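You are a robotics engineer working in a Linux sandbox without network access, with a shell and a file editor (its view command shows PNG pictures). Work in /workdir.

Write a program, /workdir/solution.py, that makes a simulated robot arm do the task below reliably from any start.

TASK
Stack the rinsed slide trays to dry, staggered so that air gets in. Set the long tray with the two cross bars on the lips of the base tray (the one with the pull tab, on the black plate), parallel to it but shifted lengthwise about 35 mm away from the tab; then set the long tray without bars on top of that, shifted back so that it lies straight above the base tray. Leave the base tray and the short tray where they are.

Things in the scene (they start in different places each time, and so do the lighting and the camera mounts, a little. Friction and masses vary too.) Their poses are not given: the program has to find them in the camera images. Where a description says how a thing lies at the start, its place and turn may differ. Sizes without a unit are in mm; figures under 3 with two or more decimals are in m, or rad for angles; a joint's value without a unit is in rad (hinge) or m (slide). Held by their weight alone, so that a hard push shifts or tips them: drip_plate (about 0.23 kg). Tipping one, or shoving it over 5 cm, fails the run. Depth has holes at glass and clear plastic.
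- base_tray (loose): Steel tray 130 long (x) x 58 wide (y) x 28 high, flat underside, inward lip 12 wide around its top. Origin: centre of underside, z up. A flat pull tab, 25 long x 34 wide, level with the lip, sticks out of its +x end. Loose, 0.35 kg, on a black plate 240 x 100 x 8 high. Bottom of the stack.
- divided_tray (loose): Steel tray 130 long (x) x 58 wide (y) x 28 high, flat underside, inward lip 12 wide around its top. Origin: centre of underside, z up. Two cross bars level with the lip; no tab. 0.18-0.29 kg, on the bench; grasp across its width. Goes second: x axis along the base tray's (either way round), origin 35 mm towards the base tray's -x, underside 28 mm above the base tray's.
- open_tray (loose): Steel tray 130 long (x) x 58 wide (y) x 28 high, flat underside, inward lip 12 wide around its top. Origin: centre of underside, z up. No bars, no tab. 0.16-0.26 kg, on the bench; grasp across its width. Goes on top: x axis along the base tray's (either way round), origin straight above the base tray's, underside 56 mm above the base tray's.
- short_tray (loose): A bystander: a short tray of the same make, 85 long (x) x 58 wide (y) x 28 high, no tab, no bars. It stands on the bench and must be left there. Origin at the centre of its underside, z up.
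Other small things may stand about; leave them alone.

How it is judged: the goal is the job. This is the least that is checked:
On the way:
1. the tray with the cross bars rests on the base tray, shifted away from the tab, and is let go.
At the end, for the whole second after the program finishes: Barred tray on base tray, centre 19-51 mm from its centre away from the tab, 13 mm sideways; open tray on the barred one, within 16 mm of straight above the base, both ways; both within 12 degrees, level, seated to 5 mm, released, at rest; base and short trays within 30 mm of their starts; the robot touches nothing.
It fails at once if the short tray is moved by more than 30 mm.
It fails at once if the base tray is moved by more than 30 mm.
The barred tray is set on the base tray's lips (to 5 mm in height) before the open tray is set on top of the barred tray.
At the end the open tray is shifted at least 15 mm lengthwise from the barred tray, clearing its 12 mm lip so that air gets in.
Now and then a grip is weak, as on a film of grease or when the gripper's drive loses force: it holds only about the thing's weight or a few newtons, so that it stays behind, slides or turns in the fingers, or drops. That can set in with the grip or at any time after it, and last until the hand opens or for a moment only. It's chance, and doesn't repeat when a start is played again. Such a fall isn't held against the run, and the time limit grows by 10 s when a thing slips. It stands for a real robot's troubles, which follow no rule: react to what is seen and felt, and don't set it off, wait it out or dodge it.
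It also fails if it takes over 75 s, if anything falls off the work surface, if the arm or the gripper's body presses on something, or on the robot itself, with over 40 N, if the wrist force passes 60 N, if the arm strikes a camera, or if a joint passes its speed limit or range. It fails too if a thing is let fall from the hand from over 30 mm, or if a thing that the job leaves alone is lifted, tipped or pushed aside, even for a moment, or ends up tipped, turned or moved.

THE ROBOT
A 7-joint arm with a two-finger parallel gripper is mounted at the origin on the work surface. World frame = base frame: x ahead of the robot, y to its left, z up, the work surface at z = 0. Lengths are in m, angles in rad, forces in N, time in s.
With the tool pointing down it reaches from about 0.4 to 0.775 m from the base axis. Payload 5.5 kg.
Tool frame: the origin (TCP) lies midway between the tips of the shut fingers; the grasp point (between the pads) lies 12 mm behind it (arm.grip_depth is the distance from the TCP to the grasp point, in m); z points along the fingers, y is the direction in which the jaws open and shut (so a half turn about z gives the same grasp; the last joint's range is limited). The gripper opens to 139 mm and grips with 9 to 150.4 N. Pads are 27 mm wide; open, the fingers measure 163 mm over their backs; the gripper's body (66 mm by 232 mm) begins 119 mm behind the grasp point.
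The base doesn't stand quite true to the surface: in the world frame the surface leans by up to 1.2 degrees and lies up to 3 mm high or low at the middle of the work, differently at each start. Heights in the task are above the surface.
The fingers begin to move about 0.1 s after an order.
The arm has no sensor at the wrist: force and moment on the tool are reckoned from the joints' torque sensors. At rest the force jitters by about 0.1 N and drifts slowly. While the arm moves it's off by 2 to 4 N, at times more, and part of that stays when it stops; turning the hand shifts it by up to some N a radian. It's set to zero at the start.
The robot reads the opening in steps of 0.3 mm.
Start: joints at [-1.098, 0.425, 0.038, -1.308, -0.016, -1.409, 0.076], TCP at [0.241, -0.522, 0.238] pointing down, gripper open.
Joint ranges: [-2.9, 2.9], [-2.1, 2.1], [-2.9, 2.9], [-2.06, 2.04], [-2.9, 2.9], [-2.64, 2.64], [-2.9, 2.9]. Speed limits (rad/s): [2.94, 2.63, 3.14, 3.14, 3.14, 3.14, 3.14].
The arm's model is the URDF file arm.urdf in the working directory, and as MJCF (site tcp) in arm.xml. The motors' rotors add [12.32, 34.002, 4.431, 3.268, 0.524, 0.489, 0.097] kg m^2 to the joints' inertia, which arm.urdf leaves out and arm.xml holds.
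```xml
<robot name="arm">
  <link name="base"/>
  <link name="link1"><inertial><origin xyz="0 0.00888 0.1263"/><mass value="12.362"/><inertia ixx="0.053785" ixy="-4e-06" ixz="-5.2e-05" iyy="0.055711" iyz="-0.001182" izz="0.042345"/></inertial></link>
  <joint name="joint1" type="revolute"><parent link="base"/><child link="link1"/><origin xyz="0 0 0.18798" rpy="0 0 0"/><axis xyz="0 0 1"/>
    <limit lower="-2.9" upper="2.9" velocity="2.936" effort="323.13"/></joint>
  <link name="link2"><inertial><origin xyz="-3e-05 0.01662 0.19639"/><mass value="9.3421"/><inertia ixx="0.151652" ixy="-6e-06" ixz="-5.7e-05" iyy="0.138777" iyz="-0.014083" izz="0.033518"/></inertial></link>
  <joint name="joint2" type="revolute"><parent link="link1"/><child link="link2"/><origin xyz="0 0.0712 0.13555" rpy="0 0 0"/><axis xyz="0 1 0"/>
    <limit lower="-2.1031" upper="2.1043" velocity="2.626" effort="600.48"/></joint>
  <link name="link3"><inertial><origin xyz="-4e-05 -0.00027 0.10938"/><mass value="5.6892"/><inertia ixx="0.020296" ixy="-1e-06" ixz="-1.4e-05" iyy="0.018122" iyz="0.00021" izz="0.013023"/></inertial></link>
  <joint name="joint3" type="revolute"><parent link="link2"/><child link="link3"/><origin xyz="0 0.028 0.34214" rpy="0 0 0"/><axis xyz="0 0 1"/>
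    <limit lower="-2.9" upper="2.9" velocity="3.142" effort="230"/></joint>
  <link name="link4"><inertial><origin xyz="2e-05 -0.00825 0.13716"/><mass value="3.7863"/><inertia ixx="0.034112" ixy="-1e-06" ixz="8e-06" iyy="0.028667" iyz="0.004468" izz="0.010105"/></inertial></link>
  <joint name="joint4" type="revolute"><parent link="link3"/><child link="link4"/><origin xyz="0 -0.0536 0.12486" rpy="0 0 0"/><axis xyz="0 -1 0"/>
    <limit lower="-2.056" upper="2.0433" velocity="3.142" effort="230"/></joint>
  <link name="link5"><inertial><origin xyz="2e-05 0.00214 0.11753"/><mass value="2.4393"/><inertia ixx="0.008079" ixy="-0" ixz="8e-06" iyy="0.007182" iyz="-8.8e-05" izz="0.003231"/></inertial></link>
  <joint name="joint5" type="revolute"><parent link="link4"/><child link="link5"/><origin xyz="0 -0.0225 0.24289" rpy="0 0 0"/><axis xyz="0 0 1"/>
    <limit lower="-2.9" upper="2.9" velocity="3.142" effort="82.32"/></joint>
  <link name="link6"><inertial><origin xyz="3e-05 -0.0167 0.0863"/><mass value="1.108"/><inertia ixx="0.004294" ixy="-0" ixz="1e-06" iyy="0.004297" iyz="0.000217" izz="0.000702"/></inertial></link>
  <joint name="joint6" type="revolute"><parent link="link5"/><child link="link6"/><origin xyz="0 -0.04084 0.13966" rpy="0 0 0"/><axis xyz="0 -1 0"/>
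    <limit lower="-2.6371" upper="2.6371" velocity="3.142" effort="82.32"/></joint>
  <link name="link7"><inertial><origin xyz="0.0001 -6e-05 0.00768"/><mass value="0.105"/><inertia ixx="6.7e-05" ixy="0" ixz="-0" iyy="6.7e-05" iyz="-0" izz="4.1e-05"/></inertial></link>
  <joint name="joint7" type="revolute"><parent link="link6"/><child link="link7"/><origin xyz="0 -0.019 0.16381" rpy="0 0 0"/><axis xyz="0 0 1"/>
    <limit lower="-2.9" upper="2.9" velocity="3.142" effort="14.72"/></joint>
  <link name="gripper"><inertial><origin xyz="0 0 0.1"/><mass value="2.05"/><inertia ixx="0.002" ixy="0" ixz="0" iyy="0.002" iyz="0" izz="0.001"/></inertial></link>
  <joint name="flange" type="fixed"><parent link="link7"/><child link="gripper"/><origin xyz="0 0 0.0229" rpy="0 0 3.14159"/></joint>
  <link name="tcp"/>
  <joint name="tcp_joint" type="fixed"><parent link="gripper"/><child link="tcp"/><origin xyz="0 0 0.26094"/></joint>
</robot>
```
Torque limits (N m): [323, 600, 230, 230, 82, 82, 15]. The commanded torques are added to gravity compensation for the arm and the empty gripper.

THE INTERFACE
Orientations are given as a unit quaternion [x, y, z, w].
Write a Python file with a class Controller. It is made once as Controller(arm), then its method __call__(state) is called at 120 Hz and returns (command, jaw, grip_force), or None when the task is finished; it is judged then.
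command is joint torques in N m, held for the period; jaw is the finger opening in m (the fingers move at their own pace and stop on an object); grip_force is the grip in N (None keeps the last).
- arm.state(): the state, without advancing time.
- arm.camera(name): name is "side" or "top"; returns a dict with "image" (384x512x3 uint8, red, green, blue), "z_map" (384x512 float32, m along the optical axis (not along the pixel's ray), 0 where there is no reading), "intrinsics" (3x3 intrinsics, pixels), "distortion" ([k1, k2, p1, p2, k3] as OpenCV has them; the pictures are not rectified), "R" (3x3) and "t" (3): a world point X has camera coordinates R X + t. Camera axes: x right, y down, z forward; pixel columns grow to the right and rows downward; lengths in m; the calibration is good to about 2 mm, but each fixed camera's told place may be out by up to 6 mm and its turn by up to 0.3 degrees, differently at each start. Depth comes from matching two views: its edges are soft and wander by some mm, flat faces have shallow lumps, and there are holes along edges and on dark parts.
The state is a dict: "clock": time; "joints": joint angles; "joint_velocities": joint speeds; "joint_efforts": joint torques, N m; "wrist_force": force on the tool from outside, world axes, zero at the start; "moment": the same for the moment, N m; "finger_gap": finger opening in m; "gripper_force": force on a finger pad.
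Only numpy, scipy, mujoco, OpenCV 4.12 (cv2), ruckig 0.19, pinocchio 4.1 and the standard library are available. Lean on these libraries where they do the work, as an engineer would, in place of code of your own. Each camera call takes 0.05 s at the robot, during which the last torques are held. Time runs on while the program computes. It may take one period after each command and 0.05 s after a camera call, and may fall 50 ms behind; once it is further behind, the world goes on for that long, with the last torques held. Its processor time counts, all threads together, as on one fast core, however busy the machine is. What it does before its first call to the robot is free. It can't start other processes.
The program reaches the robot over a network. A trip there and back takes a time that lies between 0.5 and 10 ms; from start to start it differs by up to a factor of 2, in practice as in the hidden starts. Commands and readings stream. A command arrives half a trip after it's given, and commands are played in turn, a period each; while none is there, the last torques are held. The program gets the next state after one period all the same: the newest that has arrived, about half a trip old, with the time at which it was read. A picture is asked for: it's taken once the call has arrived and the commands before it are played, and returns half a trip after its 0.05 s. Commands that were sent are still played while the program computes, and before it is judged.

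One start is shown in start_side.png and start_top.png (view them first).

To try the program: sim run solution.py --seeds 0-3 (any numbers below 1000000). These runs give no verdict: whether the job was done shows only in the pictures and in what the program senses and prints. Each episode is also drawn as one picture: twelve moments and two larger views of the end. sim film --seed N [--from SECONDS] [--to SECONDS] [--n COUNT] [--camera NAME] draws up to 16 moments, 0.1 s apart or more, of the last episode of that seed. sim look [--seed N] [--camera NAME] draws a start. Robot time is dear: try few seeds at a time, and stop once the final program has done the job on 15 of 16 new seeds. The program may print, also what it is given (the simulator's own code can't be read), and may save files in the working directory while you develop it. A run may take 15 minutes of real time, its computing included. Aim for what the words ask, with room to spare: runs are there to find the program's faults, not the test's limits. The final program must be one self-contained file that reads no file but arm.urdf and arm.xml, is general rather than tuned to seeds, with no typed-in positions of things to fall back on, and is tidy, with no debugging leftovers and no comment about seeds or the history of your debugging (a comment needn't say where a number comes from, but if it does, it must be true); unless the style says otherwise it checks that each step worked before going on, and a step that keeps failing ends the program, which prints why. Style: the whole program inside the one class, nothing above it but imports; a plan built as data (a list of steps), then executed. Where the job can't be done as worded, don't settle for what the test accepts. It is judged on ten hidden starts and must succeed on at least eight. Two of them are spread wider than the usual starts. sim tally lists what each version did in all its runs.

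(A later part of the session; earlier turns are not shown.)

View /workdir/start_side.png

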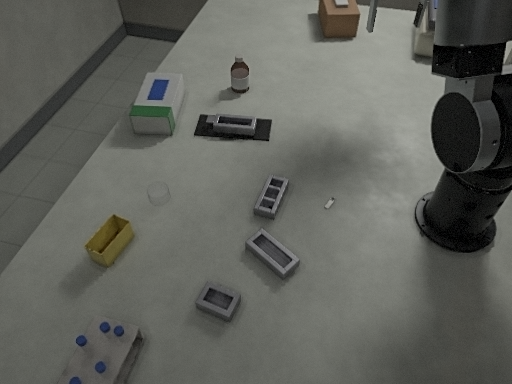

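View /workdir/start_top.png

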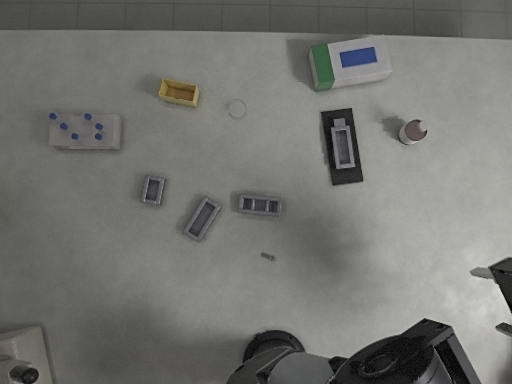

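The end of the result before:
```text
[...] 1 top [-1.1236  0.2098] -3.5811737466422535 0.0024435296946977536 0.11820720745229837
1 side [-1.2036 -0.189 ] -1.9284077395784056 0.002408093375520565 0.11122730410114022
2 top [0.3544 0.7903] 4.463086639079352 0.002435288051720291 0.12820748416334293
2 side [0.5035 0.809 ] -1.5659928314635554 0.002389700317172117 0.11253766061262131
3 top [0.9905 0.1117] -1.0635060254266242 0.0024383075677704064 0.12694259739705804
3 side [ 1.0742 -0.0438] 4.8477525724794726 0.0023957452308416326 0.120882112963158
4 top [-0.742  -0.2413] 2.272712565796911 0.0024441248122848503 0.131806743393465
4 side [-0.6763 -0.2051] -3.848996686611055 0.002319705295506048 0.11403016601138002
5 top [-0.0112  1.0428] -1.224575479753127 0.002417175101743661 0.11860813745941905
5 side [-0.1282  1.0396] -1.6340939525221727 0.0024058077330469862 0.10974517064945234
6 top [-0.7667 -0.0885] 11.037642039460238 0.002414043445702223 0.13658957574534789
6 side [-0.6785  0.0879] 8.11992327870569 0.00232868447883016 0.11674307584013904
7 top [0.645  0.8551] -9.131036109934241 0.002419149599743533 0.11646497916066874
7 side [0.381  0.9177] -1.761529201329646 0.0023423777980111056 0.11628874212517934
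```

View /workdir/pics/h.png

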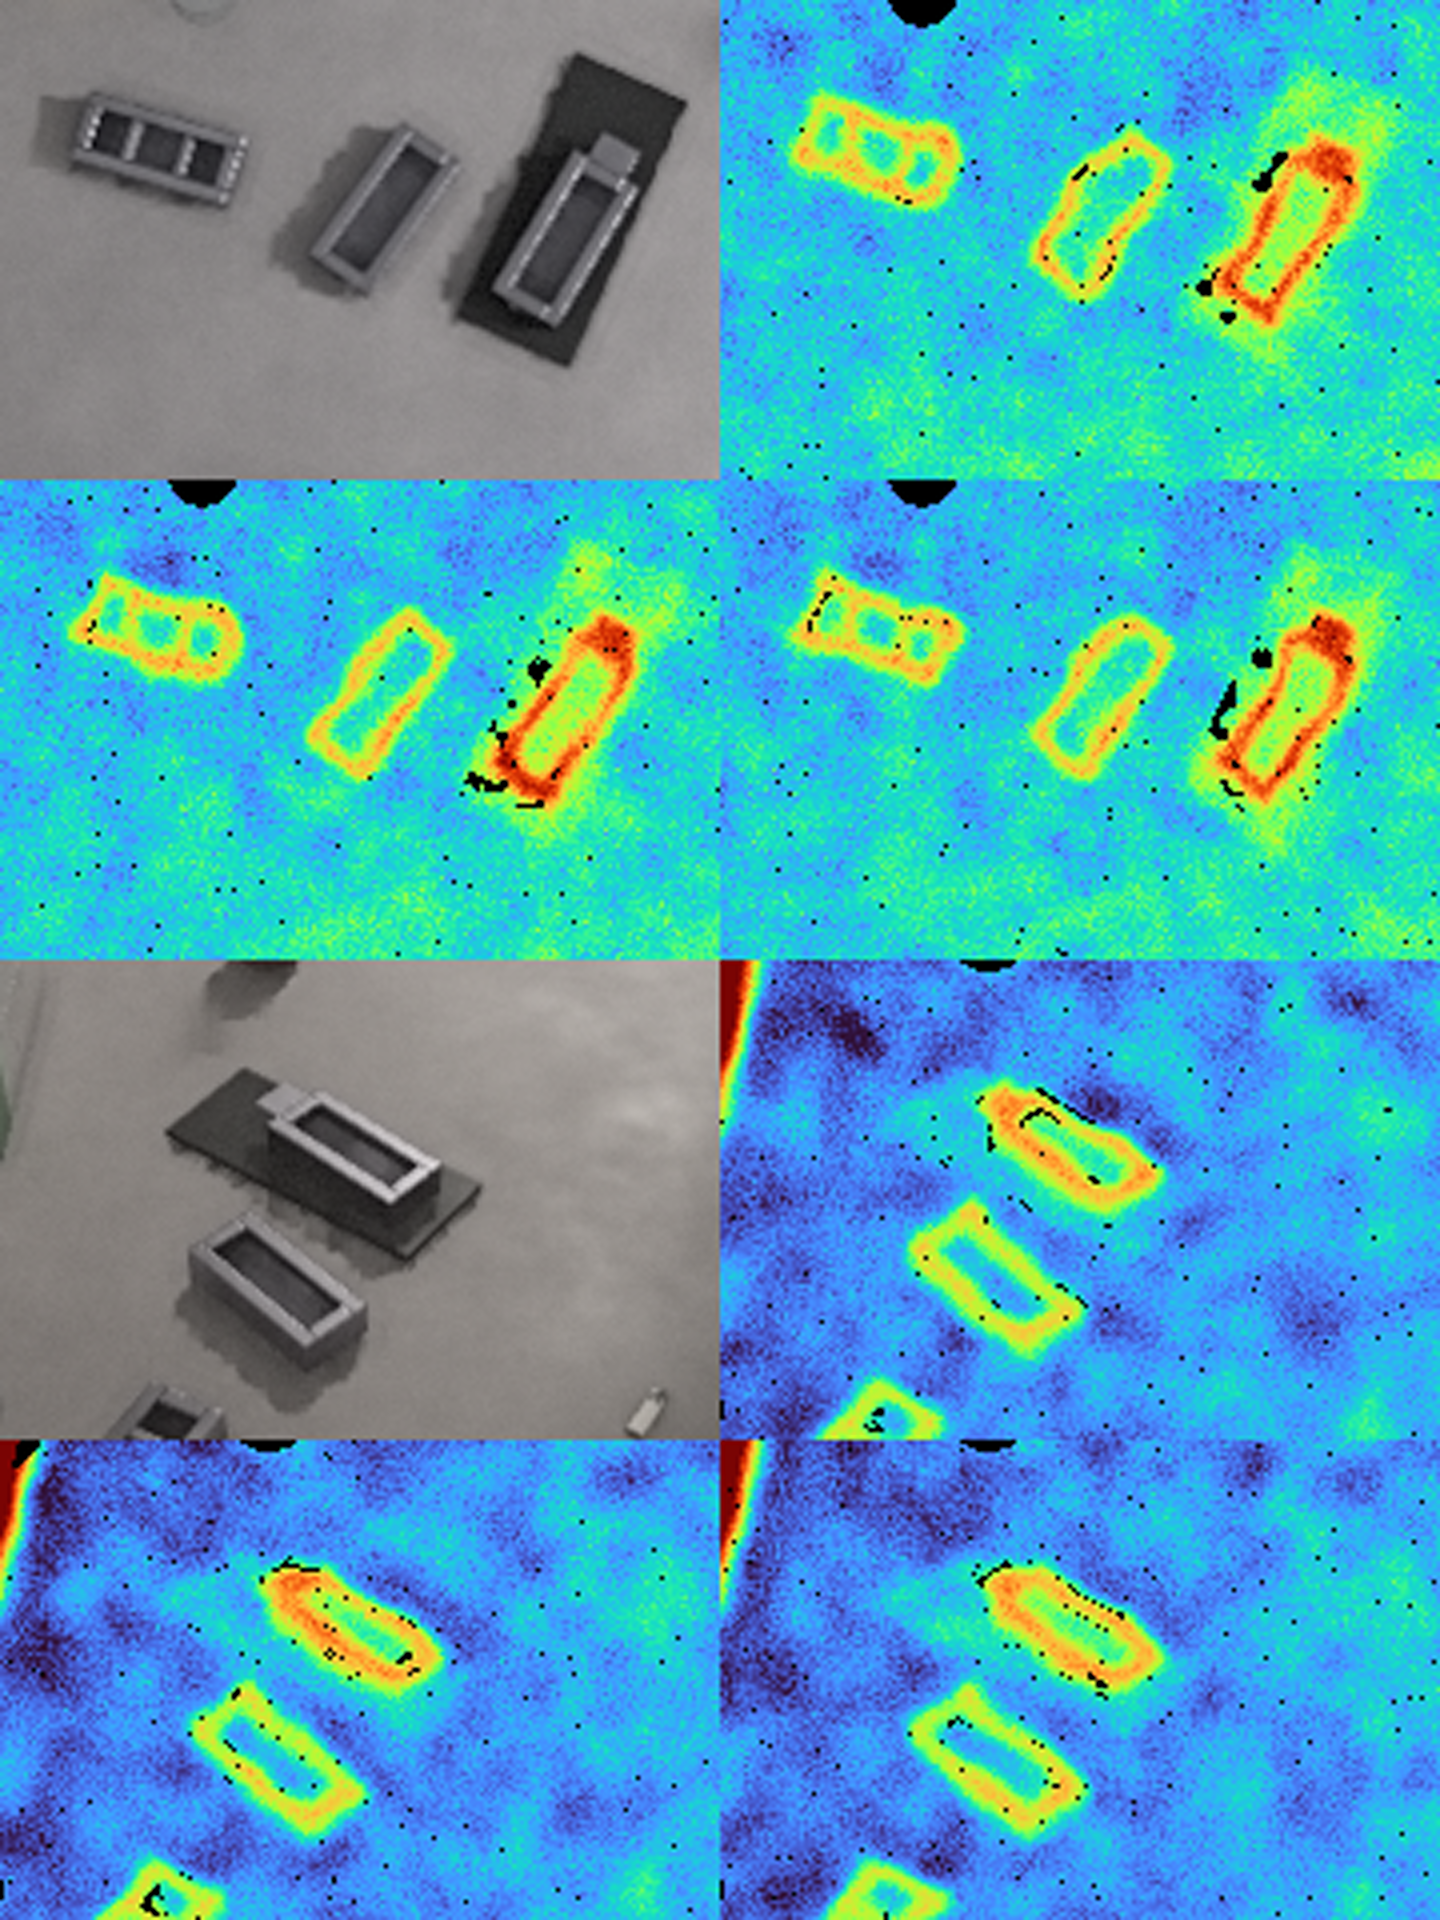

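```bash
cd /workdir; cat > solution.py <<'E'
import cv2
import mujoco
import numpy as np
import ruckig
from scipy import ndimage
from scipy.interpolate import CubicSpline
from scipy.optimize import differential_evolution
from scipy.spatial.transform import Rotation


class Controller:
    """Stacks the barred tray and then the open tray, staggered, on the base tray.

    A pose is [x, y, z, yaw, pitch, roll] in the bench frame, whose plane z = 0 is the work
    surface. A tray's pose is that of the centre of its underside; the hand's is that of the TCP,
    pointing down when pitch and roll are zero. The steps of the plan are generators that yield
    one command a period and raise Fault when their check fails.
    """

    class Fault(Exception):
        """A step did not work."""

    # Trays (m).
    LENGTH, WIDTH, HEIGHT, LIP = 0.130, 0.058, 0.028, 0.012
    TAB_LENGTH, TAB_WIDTH, BAR_X, PLATE = 0.025, 0.034, 0.021, 0.008
    # Each layer's shift along the base tray's x axis, and its height above the base tray.
    LAYERS = {"barred": (-0.035, 0.028), "open": (0.0, 0.056)}
    # A tray that lies further than this from its goal pose is set down again.
    TOLERANCE = np.array([0.007, 0.006, 0.005, 0.07, 0.07, 0.10])
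    ATTEMPTS = 5

    # Hand and motion (m, N, m/s).
    FINGER_WIDTH, FINGER_THICKNESS, FINGER_PLAY = 0.027, 0.012, 0.016
    TIP_HEIGHT = 0.007
    GRIP_FORCE, LIGHT_GRIP_FORCE, TOUCH_FORCE = 45.0, 10.0, 7.0
    TRAVEL_HEIGHT, CLEARANCE = 0.16, 0.026
    TRAVEL_SPEED, CARRY_SPEED, NEAR_SPEED, TOUCH_SPEED = 0.6, 0.28, 0.15, 0.015
    JOINT_SPEED = 1.8
    BANDWIDTH = np.array([22.0, 22.0, 24.0, 24.0, 28.0, 28.0, 32.0])
    PERIOD = 1 / 120

    # Height map of the bench within the arm's reach: its corner, cell size and cell counts.
    MAP_CORNER, CELL, MAP_SHAPE = np.array([0.1, -0.75]), 0.0025, (320, 600)
    MIN_MATCH = 0.7

    def __init__(self, arm):
        cv2.setNumThreads(1)
        self.arm = arm
        self.model = mujoco.MjModel.from_xml_path("arm.xml")
        self.data = mujoco.MjData(self.model)
        self.tcp = self.model.site("tcp").id
        self.templates = {kind: self.template(kind) for kind in ("base", *self.LAYERS)}

        self.cameras, self.views, self.trays = {}, {}, {}
        self.height_map = None
        self.bench_turn, self.bench_origin = np.eye(3), np.zeros(3)

        self.state = arm.state()
        self.joints = np.array(self.state["joints"])
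        self.integral = np.zeros(7)
        self.force = np.zeros(3)
        self.jaw, self.grip_force = self.state["finger_gap"], self.GRIP_FORCE
        self.home = self.grasp = self.opening = self.route = None

        self.plan = [(self.survey, None)]
        for tray in self.LAYERS:
            self.plan += [(step, tray) for step in (
                self.reach, self.grip, self.lift, self.carry, self.set_down,
                self.release, self.look, self.inspect)]
        self.commands = self.execute()

    def __call__(self, state):
        self.state = state
        self.force += 0.4 * (np.asarray(state["wrist_force"]) - self.force)
        return next(self.commands, None)

    # ---------------------------------------------------------------- the plan

    def execute(self):
        """Runs the plan. After a fault it frees the hand, looks, and resumes where work is left."""
        faults = dict.fromkeys(self.plan, 0)
        index, upset = 0, False
        while index < len(self.plan):
            step, tray = self.plan[index]
            try:
                if upset:
                    index = yield from self.recover(tray)
                    upset = False
                else:
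                    yield from step(tray)
                    index += 1
            except self.Fault as fault:
                faults[step, tray] += 1
                print(f"{self.state['clock']:.1f} s: {step.__name__} ({tray or 'bench'}): {fault}")
                if faults[step, tray] == self.ATTEMPTS:
                    print(f"Giving up: {step.__name__} failed {self.ATTEMPTS} times: {fault}")
                    return
                upset = tray is not None
        print("The trays are stacked.")

    def recover(self, tray):
        """Puts down whatever is held, looks, and returns the index of the step to go on with."""
        yield from self.hold(0.3)
        if self.jaw < self.WIDTH and self.holding():
            yield from self.lower(self.ground_under(self.hand()[None], margin=0.0)[0])
        yield from self.release(tray)
        yield from self.look(tray)
        for layer in self.layers_up_to(tray):
            if not self.in_place(layer):
                return self.plan.index((self.reach, layer))
        return self.plan.index((self.inspect, tray))

    def survey(self, _):
        """Finds the bench and the trays, and brings the two cameras into agreement."""
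        shots = yield from self.photograph(("top", "side"), frames=4)
        self.find_bench(shots)
        self.update_views(shots)
        seen = {"top": [], "side": []}
        for kind in self.templates:
            yield from self.hold(0.05)
            guess = self.search(kind, level=self.PLATE if kind == "base" else 0.0)[0]
            for name, reach in (("top", 0.008), ("side", 0.022)):
                yield from self.hold(0.05)
                guess = self.fit(kind, guess, [reach, reach, 0, 0.12, 0, 0], [name])
                seen[name].append(guess)
            self.trays[kind] = seen["top"][-1]
            if self.match(kind, self.trays[kind], "top") < self.MIN_MATCH:
                self.trays.clear()
                raise self.Fault(f"the {kind} tray is not to be seen")
        offsets = (np.array(seen["side"]) - np.array(seen["top"]))[:, :3]
        offset = np.median(offsets, axis=0)
        side = self.cameras["side"]
        side["t"] = side["t"] + side["R"] @ offset
        # The truth lies between the cameras; the side one is the poorer along its line of sight.
        sight = side["R"][2] * [1, 1, 0]
        self.bench_origin += 0.5 * (offset - sight * (sight @ offset))
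        self.home = self.hand()

    def reach(self, tray):
        """Brings the open fingers down on either side of the tray."""
        self.grasp, self.opening, place = self.choose_grasp(tray)
        self.route = self.choose_route(tray, place)
        self.jaw = self.opening
        above = self.shifted(self.grasp, [0, 0, 0.05])
        high = np.r_[above[:2], max(self.TRAVEL_HEIGHT, above[2]), above[3:]]
        yield from self.move(self.arc(self.hand(), high), self.TRAVEL_SPEED)
        yield from self.move_to(above, self.CARRY_SPEED)
        yield from self.hold(0.1)
        if (yield from self.move_to(self.grasp, 0.05, self.push_over(12.0))):
            raise self.Fault("the fingers met something on the way down")

    def grip(self, _):
        """Centres the tray with a light grip, then squeezes."""
        self.jaw, self.grip_force = self.WIDTH - 0.02, self.LIGHT_GRIP_FORCE
        yield from self.wait_for_fingers()
        self.grip_force = self.GRIP_FORCE
        yield from self.wait_for_fingers()
        self.check_held()

    def lift(self, tray):
        """Lifts the tray and checks with the side camera that it came along."""
        yield from self.move_to(self.route[0], self.NEAR_SPEED, lambda: not self.holding())
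        self.check_held()
        self.update_views((yield from self.photograph(("side",), frames=1)))
        in_hand = self.offset(self.trays[tray], self.grasp)[:3]
        expected = self.shifted(self.hand(), in_hand)
        seen = self.fit(tray, expected, [0.008, 0, 0.022, 0, 0.4, 0], ["side"])
        error = self.offset(seen, expected)
        trusted = self.match(tray, seen, "side") > self.match(tray, expected, "side") + 0.1
        if trusted and (error[2] < -0.010 or abs(error[4]) > 0.15):
            raise self.Fault("the tray has slid or turned in the fingers")

    def carry(self, _):
        yield from self.move(self.route, self.CARRY_SPEED, lambda: not self.holding())
        self.check_held()

    def set_down(self, tray):
        level = self.goal(tray)[2]
        touched = yield from self.lower(level, lowest=level - 0.012)
        self.check_held()
        if not touched:
            raise self.Fault("the stack was not felt under the tray")

    def release(self, _):
        """Lets go and withdraws the hand from the cameras' view."""
        if self.jaw < self.WIDTH:
            self.jaw = self.opening
            yield from self.wait_for_fingers()
        if self.state["finger_gap"] < self.WIDTH + 0.003:
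            raise self.Fault("the fingers did not open")
        high = self.hand()
        high[2] = max(high[2], self.TRAVEL_HEIGHT)
        yield from self.move_to(high, self.CARRY_SPEED)
        yield from self.move(self.arc(high, self.home), self.TRAVEL_SPEED)

    def look(self, tray):
        """Finds the tray that was handled, and follows the others if they were nudged."""
        self.update_views((yield from self.photograph(("top", "side"), frames=3)))
        for kind in self.templates:
            if kind != tray:
                yield from self.hold(0.05)
                yield from self.follow(kind)
        yield from self.locate(tray)

    def inspect(self, tray):
        yield from self.hold(0.05)
        for layer in self.layers_up_to(tray):
            error = self.offset(self.trays[layer], self.goal(layer))
            if not self.in_place(layer):
                raise self.Fault(f"the {layer} tray is off by {np.round(error[:3] * 1000)} mm "
                                 f"and {np.round(np.degrees(error[3:]))} degrees")

    # ---------------------------------------------------------------- goals, grasps and routes

    def layers_up_to(self, tray):
        layers = list(self.LAYERS)
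        return layers[:layers.index(tray) + 1]

    def goal(self, tray):
        shift, height = self.LAYERS[tray]
        return self.shifted(self.trays["base"], [shift, 0, height])

    def in_place(self, tray):
        return np.all(np.abs(self.offset(self.trays[tray], self.goal(tray))) < self.TOLERANCE)

    def choose_grasp(self, tray):
        """Returns the hand's pose at the tray, its opening there, and its pose at the goal."""
        pose, goal = self.trays[tray], self.goal(tray)
        shifts = (0.0, 0.012, -0.012, 0.024, -0.024, 0.036, -0.036)
        play = {shift: self.finger_play(pose, shift) for shift in shifts}
        shift = max(shifts, key=lambda s: min(*play[s], 0.009) - 0.1 * abs(s))
        left, right = play[shift]
        if min(left, right) < 0.001:
            raise self.Fault("there is no room for the fingers beside the tray")
        grasp = self.shifted(pose, [shift, (left - right) / 2, self.TIP_HEIGHT])
        place = self.shifted(goal, [0, 0, self.TIP_HEIGHT])
        place[3] = grasp[3] + self.wrap(goal[3] - grasp[3], np.pi)
        place = self.shifted(place, [shift, 0, 0])

        # Of the equivalent half turns, take the one that keeps the last joint nearest mid-range.
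        twists = [p[3] - np.arctan2(p[1], p[0]) for p in (grasp, place)]
        half_turns = round(np.mean(twists) / np.pi)
        for p in (grasp, place):
            p[3] -= half_turns * np.pi
            p[4:] *= (-1) ** half_turns
        return grasp, self.WIDTH + left + right, place

    def finger_play(self, pose, shift):
        """The gap to leave between each finger and the tray: half of the spare room on its side."""
        along = shift + np.linspace(-1, 1, 15) * (self.FINGER_WIDTH / 2 + 0.006)
        out = np.arange(0.010, self.FINGER_THICKNESS + 2 * self.FINGER_PLAY, 0.001)
        play = []
        for side in (1, -1):
            strip = self.grid(along, side * (self.WIDTH / 2 + out), self.TIP_HEIGHT)
            points = self.transform(pose[None], strip)[0]
            rise = (self.height_at(points) - points[:, 2]).reshape(len(along), len(out))
            blocked = (rise > 0.007).sum(axis=0) > 1
            room = out[blocked.argmax()] if blocked.any() else out[-1]
            play.append((room - self.FINGER_THICKNESS) / 2)
        return play

    def choose_route(self, tray, place):
        """Hand poses from above the grasp to above the goal, round other things where possible."""
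        self.erase(self.trays[tray])
        routes = []
        for bulge in np.linspace(-0.16, 0.16, 9):
            route = self.arc(self.grasp, place, bulge)
            radius = np.hypot(route[:, 0], route[:, 1])
            if abs(bulge) > 0.01 and not 0.41 < radius[3:-3].min() <= radius[3:-3].max() < 0.75:
                continue
            ground = self.ground_under(route, margin=0.016)
            steps = np.linalg.norm(np.diff(route[:, :2], axis=0), axis=1)
            cost = steps @ (1 + 150 * np.maximum(ground[1:] - 0.012, 0))
            routes.append((cost, route, ground))
        _, route, ground = min(routes, key=lambda option: option[0])
        ground[0] = max(ground[0], self.trays[tray][2])
        ground[-1] = max(ground[-1], self.goal(tray)[2])
        ground = ndimage.gaussian_filter1d(ndimage.maximum_filter1d(ground, 9), 2, mode="nearest")
        route[:, 2] = ground + self.CLEARANCE + self.TIP_HEIGHT
        return route

    # ---------------------------------------------------------------- touch

    def holding(self):
        return abs(self.state["finger_gap"] - self.WIDTH) < 0.004

    def check_held(self):
        if not self.holding():
            gap = 1000 * self.state["finger_gap"]
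            raise self.Fault(f"the tray is not held: the fingers are {gap:.0f} mm apart")

    def push_over(self, limit):
        """Returns a test for the upward force having grown by more than the limit from now."""
        before = self.force[2]
        return lambda: self.force[2] - before > limit

    def wait_for_fingers(self):
        yield from self.hold(0.15)
        for _ in range(20):
            gap = self.state["finger_gap"]
            yield from self.hold(0.1)
            if abs(self.state["finger_gap"] - gap) < 0.0005:
                return

    def lower(self, level, lowest=-0.008):
        """Lowers the held tray onto a support at about that level; returns whether it was felt."""
        pose = self.hand()
        pose[2] = min(pose[2], level + self.TIP_HEIGHT + 0.008)
        yield from self.hold(0.1)
        pushed = self.push_over(self.TOUCH_FORCE)
        yield from self.move_to(pose, 2 * self.TOUCH_SPEED, pushed)
        pose[2] = lowest + self.TIP_HEIGHT
        yield from self.move_to(pose, self.TOUCH_SPEED, lambda: pushed() or not self.holding())
        # In a light grip, a tray that came down on one end swings level.
        self.grip_force = self.LIGHT_GRIP_FORCE
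        yield from self.hold(0.25)
        return (yield from self.move_to(pose, self.TOUCH_SPEED,
                                        lambda: pushed() or not self.holding()))

    # ---------------------------------------------------------------- motion

    def command(self, speed=np.zeros(7), acceleration=np.zeros(7)):
        """Computed-torque PID command for the reference self.joints."""
        error = self.joints - self.state["joints"]
        rate = self.BANDWIDTH
        self.integral = np.clip(self.integral + 4.0 * error * self.PERIOD, -0.01, 0.01)
        wanted = (acceleration + rate ** 2 * (error + self.integral)
                  + 1.5 * rate * (speed - self.state["joint_velocities"]))
        self.data.qpos[:], self.data.qvel[:], self.data.qacc[:] = self.joints, speed, wanted
        self.model.opt.gravity[:] = 0
        mujoco.mj_inverse(self.model, self.data)
        return self.data.qfrc_inverse.copy(), self.jaw, self.grip_force

    def hold(self, seconds):
        for _ in range(round(seconds / self.PERIOD)):
            yield self.command()

    def move_to(self, pose, speed, stop=None):
        return (yield from self.move(np.linspace(self.hand(), pose, 8), speed, stop))

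    def move(self, poses, speed, stop=None):
        """Follows the hand poses; brakes and returns True as soon as stop() holds."""
        if stop and stop():
            return True
        steps = np.linalg.norm(np.diff(poses, axis=0) * [1, 1, 1, 0.2, 0.3, 0.3], axis=1)
        if steps.sum() < 1e-4:
            return False
        distance = np.r_[0, np.cumsum(steps)]
        knots = [self.joints]
        for pose in poses[1:]:
            knots.append(self.solve_joints(pose, knots[-1]))
        path = CubicSpline(distance, knots)

        request = ruckig.InputParameter(1)
        request.current_position, request.target_position = [0.0], [distance[-1]]
        request.max_velocity = [min(speed, self.JOINT_SPEED / np.abs(path(distance, 1)).max())]
        request.max_acceleration, request.max_jerk = [max(0.8, 2.5 * speed)], [12.0]
        timing = ruckig.Trajectory(1)
        ruckig.Ruckig(1).calculate(request, timing)

        yield from self.hold(3 * self.PERIOD)
        start, stopped = self.state["clock"], False
        while True:
            elapsed = min(self.state["clock"] - start, timing.duration)
            (s,), (v,), (a,) = timing.at_time(elapsed)
            self.joints = path(s)
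            yield self.command(path(s, 1) * v, path(s, 1) * a + path(s, 2) * v * v)
            if elapsed >= timing.duration:
                return stopped
            if stop and not stopped and stop():
                request.control_interface = ruckig.ControlInterface.Velocity
                request.current_position, request.current_velocity = [s], [v]
                request.current_acceleration = [a]
                request.max_acceleration, request.max_jerk = [2.0], [80.0]
                ruckig.Ruckig(1).calculate(request, timing)
                start, stopped = start + elapsed, True

    def forward(self, joints):
        """The TCP's position and rotation in the world."""
        self.data.qpos[:] = joints
        mujoco.mj_kinematics(self.model, self.data)
        site = self.data.site(self.tcp)
        return site.xpos.copy(), site.xmat.reshape(3, 3).copy()

    def hand(self):
        """The commanded pose of the hand, its yaw within half a turn of its bearing."""
        position, turn = self.forward(self.joints)
        position = self.bench_turn.T @ (position - self.bench_origin)
        angles = Rotation.from_matrix(self.bench_turn.T @ turn * [-1, 1, -1]).as_euler("ZYX")
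        bearing = np.arctan2(position[1], position[0])
        angles[0] = bearing + self.wrap(angles[0] - bearing, 2 * np.pi)
        return np.r_[position, angles]

    def solve_joints(self, pose, joints):
        """Damped least-squares inverse kinematics that spares joint 3 and stays in range."""
        position = self.bench_turn @ pose[:3] + self.bench_origin
        turn = self.bench_turn @ self.rotation(pose) * [-1, 1, -1]
        low, high = (self.model.jnt_range + [0.03, -0.03]).T
        jacobian = np.zeros((6, 7))
        weight = np.array([1, 1, 0.05, 1, 1, 1, 1])
        for _ in range(40):
            at, facing = self.forward(joints)
            error = np.r_[position - at, cv2.Rodrigues(turn @ facing.T)[0].ravel()]
            if np.linalg.norm(error) < 1e-6:
                return joints
            mujoco.mj_comPos(self.model, self.data)
            mujoco.mj_jacSite(self.model, self.data, jacobian[:3], jacobian[3:], self.tcp)
            weighted = jacobian * weight
            step = weighted.T @ np.linalg.solve(weighted @ jacobian.T + 1e-6 * np.eye(6), error)
            joints = np.clip(joints + np.clip(step, -0.2, 0.2), low, high)
        raise self.Fault(f"{np.round(pose[:3], 3)} is out of reach")

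    # ---------------------------------------------------------------- geometry

    @staticmethod
    def wrap(angle, period):
        return (angle + period / 2) % period - period / 2

    @staticmethod
    def rotation(pose):
        return Rotation.from_euler("ZYX", pose[..., 3:]).as_matrix()

    @staticmethod
    def grid(xs, ys, z):
        return np.stack(np.meshgrid(xs, ys, z, indexing="ij"), axis=-1).reshape(-1, 3)

    @staticmethod
    def arc(start, end, bulge=0.0):
        """Poses from start to end, swung round the arm's base and bowed outwards by the bulge."""
        poses = np.linspace(start, end, 30)
        share = np.linspace(0, 1, len(poses))
        ends = poses[[0, -1]]
        radius = np.interp(share, [0, 1], np.hypot(ends[:, 0], ends[:, 1]))
        radius += bulge * np.sin(np.pi * share)
        bearing = np.interp(share, [0, 1], np.arctan2(ends[:, 1], ends[:, 0]))
        poses[:, 0], poses[:, 1] = radius * np.cos(bearing), radius * np.sin(bearing)
        return poses

    def transform(self, poses, points):
        """Points given in the frames of n poses, in the bench frame: n x points x 3."""
        return points @ self.rotation(poses).transpose(0, 2, 1) + poses[:, None, :3]

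    def shifted(self, pose, shift):
        return np.r_[pose[:3] + self.rotation(pose) @ shift, pose[3:]]

    def offset(self, pose, reference):
        """How a tray pose differs from a reference, along the latter's axes, either way round."""
        difference = pose - reference
        return np.r_[difference[:3] @ self.rotation(reference), self.wrap(difference[3:], np.pi)]

    # ---------------------------------------------------------------- cameras and height map

    def photograph(self, names, frames):
        """Returns each camera's rectified log brightness and depth, averaged over the frames."""
        yield from self.hold(0.15)
        shots = {}
        for name in names:
            takes = []
            for _ in range(frames):
                takes.append(self.arm.camera(name))
                yield from self.hold(2 * self.PERIOD)
            K, distortion, R, t = (np.array(takes[0][key], float)
                                   for key in ("intrinsics", "distortion", "R", "t"))
            grey = np.mean([cv2.cvtColor(take["image"], cv2.COLOR_RGB2GRAY) for take in takes],
                           axis=0, dtype=np.float32)
            depths = np.array([take["z_map"] for take in takes])
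            readings = (depths > 0).sum(axis=0, dtype=np.float32)
            depth = depths.sum(axis=0) / np.where(readings > 0, readings, np.float32("nan"))
            maps = cv2.initUndistortRectifyMap(K, distortion, None, K, grey.shape[::-1],
                                               cv2.CV_32FC1)
            shots[name] = {"K": K, "R": R, "t": t,
                           "shade": cv2.remap(np.log(grey + 15), *maps, cv2.INTER_LINEAR),
                           "depth": cv2.remap(depth, *maps, cv2.INTER_NEAREST, borderValue=np.nan)}
        return shots

    @staticmethod
    def cloud(depth, camera):
        """The point that each pixel sees."""
        rows, columns = np.indices(depth.shape)
        pixels = np.dstack([columns * depth, rows * depth, depth]).reshape(-1, 3)
        points = pixels @ (np.linalg.inv(camera["K"]).T @ camera["R"]) - camera["t"] @ camera["R"]
        return points.reshape(*depth.shape, 3)

    def find_bench(self, shots):
        """Refers each camera to the surface it sees, which passes through z = 0 at mid-reach."""
        middle = np.array([0.56, 0.0, 0.0])
        leans = []
        for name, shot in shots.items():
            points = self.cloud(shot["depth"], shot)[::3, ::3].reshape(-1, 3) - middle
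            points = points[np.all(np.abs(points) < [0.25, 0.45, 0.04], axis=1)]
            if len(points) < 500:
                raise self.Fault(f"the {name} camera does not see the bench")
            terms = np.c_[points[:, :2], np.ones(len(points))]
            flat = np.ones(len(points), bool)
            for band in (0.012, 0.006, 0.004, 0.004, 0.004):
                plane = np.linalg.lstsq(terms[flat], points[flat, 2], rcond=None)[0]
                flat = np.abs(terms @ plane - points[:, 2]) < band
            leans.append([plane[1], -plane[0], 0.0])
            turn = Rotation.from_rotvec(leans[-1]).as_matrix()
            R, t = shot["R"] @ turn, shot["t"] + shot["R"] @ (middle - turn @ middle)
            altitude = -(t @ R)[2]
            self.cameras[name] = {"K": shot["K"], "R": R, "t": t,
                                  "scale": altitude / (altitude - plane[2])}
        self.bench_turn = Rotation.from_rotvec(np.mean(leans, axis=0)).as_matrix()
        self.bench_origin = middle - self.bench_turn @ middle

    def update_views(self, shots):
        """Keeps each pixel's brightness and height; a top view also renews the height map."""
        for name, shot in shots.items():
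            camera = self.cameras[name]
            points = self.cloud(shot["depth"] * camera["scale"], camera).astype(np.float32)
            self.views[name] = {"shade": shot["shade"], "height": points[..., 2].copy()}
            if name == "top":
                points = points[np.isfinite(points[..., 2])]
                heights = np.full(self.MAP_SHAPE, -np.inf, np.float32)
                np.maximum.at(heights, self.cells(points), points[:, 2])
                nearest = ndimage.distance_transform_edt(
                    np.isinf(heights), return_distances=False, return_indices=True)
                self.height_map = heights[tuple(nearest)]

    def cells(self, points):
        index = np.rint((points[..., :2] - self.MAP_CORNER) / self.CELL).astype(int)
        return tuple(np.clip(index[..., axis], 0, self.MAP_SHAPE[axis] - 1) for axis in (0, 1))

    def height_at(self, points):
        return self.height_map[self.cells(points)]

    def footprint(self, margin, spacing):
        x, y = self.LENGTH / 2 + margin, self.WIDTH / 2 + margin
        return self.grid(np.linspace(-x, x, round(2 * x / spacing)),
                         np.linspace(-y, y, round(2 * y / spacing)), 0.0)

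    def ground_under(self, poses, margin):
        """The height of the tallest thing under a tray at each of the poses."""
        heights = self.height_at(self.transform(poses, self.footprint(margin, 0.006)))
        return heights.max(axis=1).astype(float)

    def erase(self, pose):
        """Takes a tray that is about to be lifted out of the height map."""
        underside = self.transform(pose[None], self.footprint(0.012, self.CELL / 2))[0]
        cells = self.cells(underside)
        self.height_map[cells] = np.minimum(self.height_map[cells], underside[:, 2])

    def sample(self, name, layer, points):
        """The named view's brightness or height where n x m bench points appear in it."""
        camera = self.cameras[name]
        pixels = points @ (camera["K"] @ camera["R"]).T + camera["K"] @ camera["t"]
        pixels = (pixels[..., :2] / pixels[..., 2:]).astype(np.float32)
        return cv2.remap(self.views[name][layer], pixels, None, cv2.INTER_LINEAR,
                         borderMode=cv2.BORDER_REPLICATE)

    # ---------------------------------------------------------------- finding trays

    def template(self, kind):
        """Points in the plane of a tray's lip.

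        The probes are expected to be metal or air, each group of them having its own weight.
        The edges are pairs of points just on and just off the metal; the inner edges, round the
        tray's mouth, are darker off the metal.
        """
        x, y, z = self.LENGTH / 2, self.WIDTH / 2, self.HEIGHT
        mouth_x, mouth_y = x - self.LIP, y - self.LIP
        along, across = np.linspace(-0.058, 0.058, 12), np.linspace(-0.012, 0.012, 4)
        tab_x = x + self.TAB_LENGTH * np.array([0.4, 0.65])
        groups = [(self.grid([-0.040, -0.006, 0.006, 0.040], [-0.005, 0.005], z), False, 2),
                  (self.grid([-self.BAR_X, self.BAR_X], [-0.005, 0.005], z), kind == "barred", 2)]
        for side in (1, -1):
            tab = kind == "base" and side == 1
            groups += [(self.grid(along, side * (y - self.LIP / 2), z), True, 2),
                       (self.grid(side * (x - self.LIP / 2), across, z), True, 1),
                       (self.grid(along[1::2], side * (y + 0.010), z), False, 0.5),
                       (self.grid(side * tab_x, [-0.008, 0.008], z), tab, 2 if tab else 0.5)]

        edges = []
        beside_mouth = np.linspace(-0.049, 0.049, 22)
        if kind == "barred":
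            beside_mouth = beside_mouth[np.abs(np.abs(beside_mouth) - self.BAR_X) > 0.006]
        end = np.linspace(-0.013, 0.013, 8)
        for side in (1, -1):
            tip = x + self.TAB_LENGTH * (kind == "base" and side == 1)
            edges += [(self.grid(beside_mouth, side * mouth_y, z), [0, -side, 0], True),
                      (self.grid(side * mouth_x, end, z), [-side, 0, 0], True),
                      (self.grid(along, side * y, z), [0, side, 0], False),
                      (self.grid(side * tip, across, z), [side, 0, 0], False)]
            if kind == "base":
                edges.append((self.grid(tab_x, side * self.TAB_WIDTH / 2, z), [0, side, 0], False))
        weights = np.concatenate([np.full(len(p), weight / len(p)) for p, _, weight in groups])
        return {"probes": np.vstack([p for p, _, _ in groups]),
                "metal": np.concatenate([np.full(len(p), metal) for p, metal, _ in groups]),
                "weights": weights / weights.sum(),
                "on": np.vstack([p - 0.002 * np.array(out) for p, out, _ in edges]),
                "off": np.vstack([p + 0.002 * np.array(out) for p, out, _ in edges]),
                "inner": np.concatenate([np.full(len(p), inner) for p, _, inner in edges])}

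    def agreement(self, kind, gaps):
        """How well (0 to 1) each probe's height above the seen surface suits the tray."""
        suits = np.where(self.templates[kind]["metal"],
                         np.exp(-(gaps / 0.009) ** 2), np.clip(gaps / 0.014, 0, 1))
        return np.where(np.isnan(suits), 0.5, suits)

    def gaps(self, points, name):
        """How far the points lie above the surface that the camera sees in their direction."""
        return points[..., 2] - self.sample(name, "height", points)

    def match(self, kind, poses, name, shown=1.0):
        """How well (0 to 1) a camera's depth agrees with a tray, over the probes that are shown."""
        template = self.templates[kind]
        gaps = self.gaps(self.transform(np.atleast_2d(poses), template["probes"]), name)
        weights = template["weights"] * shown
        return np.squeeze(self.agreement(kind, gaps) @ weights / weights.sum())

    def sharpness(self, kind, poses, name, shown=1.0):
        """How strongly a camera's picture shows the tray's edges at each of the poses."""
        template = self.templates[kind]
        on, off = (self.sample(name, "shade", self.transform(poses, template[key]))
                   for key in ("on", "off"))
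        contrast = np.tanh((on - off) / 0.4)
        return np.mean(np.where(template["inner"], contrast, np.abs(contrast)) * shown, axis=1)

    def fit(self, kind, guess, span, names, probes=1.0, edges=1.0):
        """The best pose within the span about the guess, along the guess's own axes."""
        free = np.flatnonzero(span)
        axes = self.rotation(guess)

        def poses(values):
            change = np.zeros((values.shape[1], 6))
            change[:, free] = values.T
            change[:, :3] = change[:, :3] @ axes.T
            return guess + change

        def cost(values):
            trial = poses(values)
            return -sum(0.5 * np.mean(probes) * self.match(kind, trial, name, probes)
                        + self.sharpness(kind, trial, name, edges) for name in names)

        best = differential_evolution(
            cost, [(-span[i], span[i]) for i in free], popsize=10, maxiter=7 * len(free), tol=0.002,
            recombination=0.9, seed=0, polish=False, vectorized=True, updating="deferred")
        return poses(best.x[:, None])[0]

    def search(self, kind, level=None):
        """Rough poses for a tray from the height map, best first; flat on the level if given."""
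        template = self.templates[kind]
        probes, metal = template["probes"] * [1, 1, 0], template["metal"]
        terms = np.c_[probes[:, :2], np.ones(len(probes))]
        solver = np.linalg.pinv(terms[metal]).T
        ceiling = 0.12 if level is None else level + self.HEIGHT + 0.012
        raised = (self.height_map > 0.016) & (self.height_map < ceiling)
        crowded = ndimage.uniform_filter(raised.astype(np.float32), 25)[::2, ::2] > 0.28
        centres = self.MAP_CORNER + 2 * self.CELL * np.argwhere(crowded)
        centres = centres[np.abs(np.hypot(*centres.T) - 0.58) < 0.23]
        if not len(centres):
            raise self.Fault("nothing like a tray is within reach")

        poses, scores = [], []
        for yaw in np.radians(np.arange(0, 360 if kind == "base" else 180, 7.5)):
            turned = Rotation.from_euler("z", yaw).apply(probes)[:, :2]
            heights = self.height_at(centres[:, None] + turned)
            planes = heights[:, metal] @ solver
            if level is not None:
                planes[:] = [0, 0, level + self.HEIGHT]
            score = self.agreement(kind, planes @ terms.T - heights) @ template["weights"]
            scores.append(score * (planes[:, 2] > 0.02))
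            poses.append(np.c_[centres, planes[:, 2], np.full(len(centres), yaw),
                               -np.arctan(planes[:, 0]), np.arctan(planes[:, 1])])
        poses, scores = np.vstack(poses), np.concatenate(scores)
        for other, pose in self.trays.items():
            if other != kind:
                mouth = self.shifted(pose, [0, 0, self.HEIGHT])
                scores[np.linalg.norm(poses[:, :3] - mouth[:3], axis=1) < 0.018] = 0
        found = []
        for _ in range(3):
            best = poses[scores.argmax()]
            found.append(self.shifted(best, [0, 0, -self.HEIGHT]))
            scores[np.linalg.norm(poses[:, :2] - best[:2], axis=1) < 0.025] = 0
        return found

    def locate(self, kind):
        """Finds a tray anywhere within reach, level or leaning."""
        yield from self.hold(0.05)
        best, best_match = None, self.MIN_MATCH
        for guess in self.search(kind):
            yield from self.hold(0.05)
            pose = self.fit(kind, guess, [0.010, 0.010, 0.008, 0.12, 0.12, 0.2], ["top", "side"])
            match = self.match(kind, pose, "top")
            if match > best_match:
                best, best_match = pose, match
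            if match > 0.85:
                break
        if best is None:
            raise self.Fault(f"the {kind} tray is not to be seen upright")
        self.trays[kind] = best

    def follow(self, kind):
        """Checks a tray that was not handled by its uncovered part; renews its pose if it moved."""
        template, pose = self.templates[kind], self.trays[kind]
        probes, edges = (self.uncovered(pose, template[key]) for key in ("probes", "on"))
        if probes.mean() < 0.1:
            return
        before = self.match(kind, pose, "top", probes)
        moved = self.fit(kind, pose, [0.02, 0.02, 0, 0.2, 0, 0], ["top"], probes, edges)
        after = self.match(kind, moved, "top", probes)
        if max(before, after) < self.MIN_MATCH - 0.1:
            yield from self.locate(kind)
        elif after > before + 0.05:
            self.trays[kind] = moved

    def uncovered(self, pose, points):
        """Which of a tray's points have nothing above them or close by."""
        points = self.transform(pose[None], points)[0]
        around = self.grid([-0.006, 0, 0.006], [-0.03, -0.02, -0.01, 0, 0.01, 0.02, 0.03], 0.0)
        heights = self.height_at(points[:, None] + around @ self.rotation(pose).T)
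        return heights.max(axis=1) < points[:, 2] + 0.014
E
cat > dev/off.py <<'E'
import sys,pickle,time,numpy as np,cv2
sys.path.insert(0,'.')
from solution import Controller
np.set_printoptions(precision=3,suppress=True,linewidth=160)
class Arm:
    def __init__(s,d): s.d=d;s.i=0
    def state(s): return s.d['st']
    def camera(s,n): s.i+=1; return s.d[n][s.i%len(s.d[n])]
def crop(c,name,pose):
    cam=c.cameras[name]
    def pr(p):
        q=c.transform(pose[None],np.array(p))[0]@(cam['K']@cam['R']).T+cam['K']@cam['t'];return q[:,:2]/q[:,2:]
    o=np.round(pr([[0,0,.028]])[0]).astype(int)-36
    g=np.clip((np.exp(c.views[name]['shade'])-15)*1.3,0,255).astype('u1')
    g=cv2.getRectSubPix(g,(72,72),(o[0]+35.5,o[1]+35.5))
    g=cv2.cvtColor(cv2.resize(g,None,fx=4,fy=4,interpolation=cv2.INTER_CUBIC),cv2.COLOR_GRAY2BGR)
    for x,y in((.065,.029),(.053,.017)):
        q=(pr([[x,y,.028],[-x,y,.028],[-x,-y,.028],[x,-y,.028]])-o+.5)*4-.5
        cv2.polylines(g,[np.round(q*16).astype(np.int32)],True,(0,0,255),1,cv2.LINE_AA,4)
    q=(pr([[.077,0,.028]])[0]-o+.5)*4; cv2.circle(g,tuple(int(a) for a in q),2,(0,255,0))
    return g
if __name__=='__main__':
  rows=[]
  for i in range(8):
    d=pickle.load(open(f'data/s{i}.pkl','rb'));c=Controller(Arm(d))
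    log=[];f=c.fit
    def fit(*a):
        r=f(*a);log.append(r);return r
    c.fit=fit
    t=time.process_time();list(c.survey(None));print(i,'t',time.process_time()-t,c.bench_origin*1000,c.home)
    list(c.hold(.1));
    g=c.photograph(('top','side'),3)
    try:
        while 1: next(g)
    except StopIteration as e: c.update_views(e.value)
    rows.append(np.hstack([crop(c,n,c.trays[k]) for n in('top','side') for k in c.trays]))
    for j,k in enumerate(list(c.trays)):
        p=c.trays[k].copy();lv=p[2]
        alt=[float(c.match(k,q,'top')) for q in c.search(k,lv)]
        t=time.process_time();list(c.locate(k));t=time.process_time()-t
        print('  ',k,p[[0,1,3]],np.array([c.match(k,p,'top'),c.match(k,p,'side')]),np.array(alt),'side-top',((log[2*j+1]-log[2*j])[[0,1,3]]*[1e3,1e3,57]).round(1),'6dof',(c.offset(c.trays[k],p)*[1e3,1e3,1e3,57,57,57]).round(1),round(t,2));c.trays[k]=p
  cv2.imwrite('pics/fit.png',np.vstack(rows[:6]))
E
OMP_NUM_THREADS=1 python3 dev/off.py
```

View /workdir/pics/fit.png

```text
Traceback (most recent call last):
  File "/workdir/dev/off.py", line 30, in <module>
    t=time.process_time();list(c.survey(None));print(i,'t',time.process_time()-t,c.bench_origin*1000,c.home)
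                          ~~~~^^^^^^^^^^^^^^^^
  File "/workdir/solution.py", line 129, in survey
    raise self.Fault(f"the {kind} tray is not to be seen")
solution.Controller.Fault: the barred tray is not to be seen
```

```text
The path /workdir/pics/fit.png does not exist. Please provide a valid path.
```

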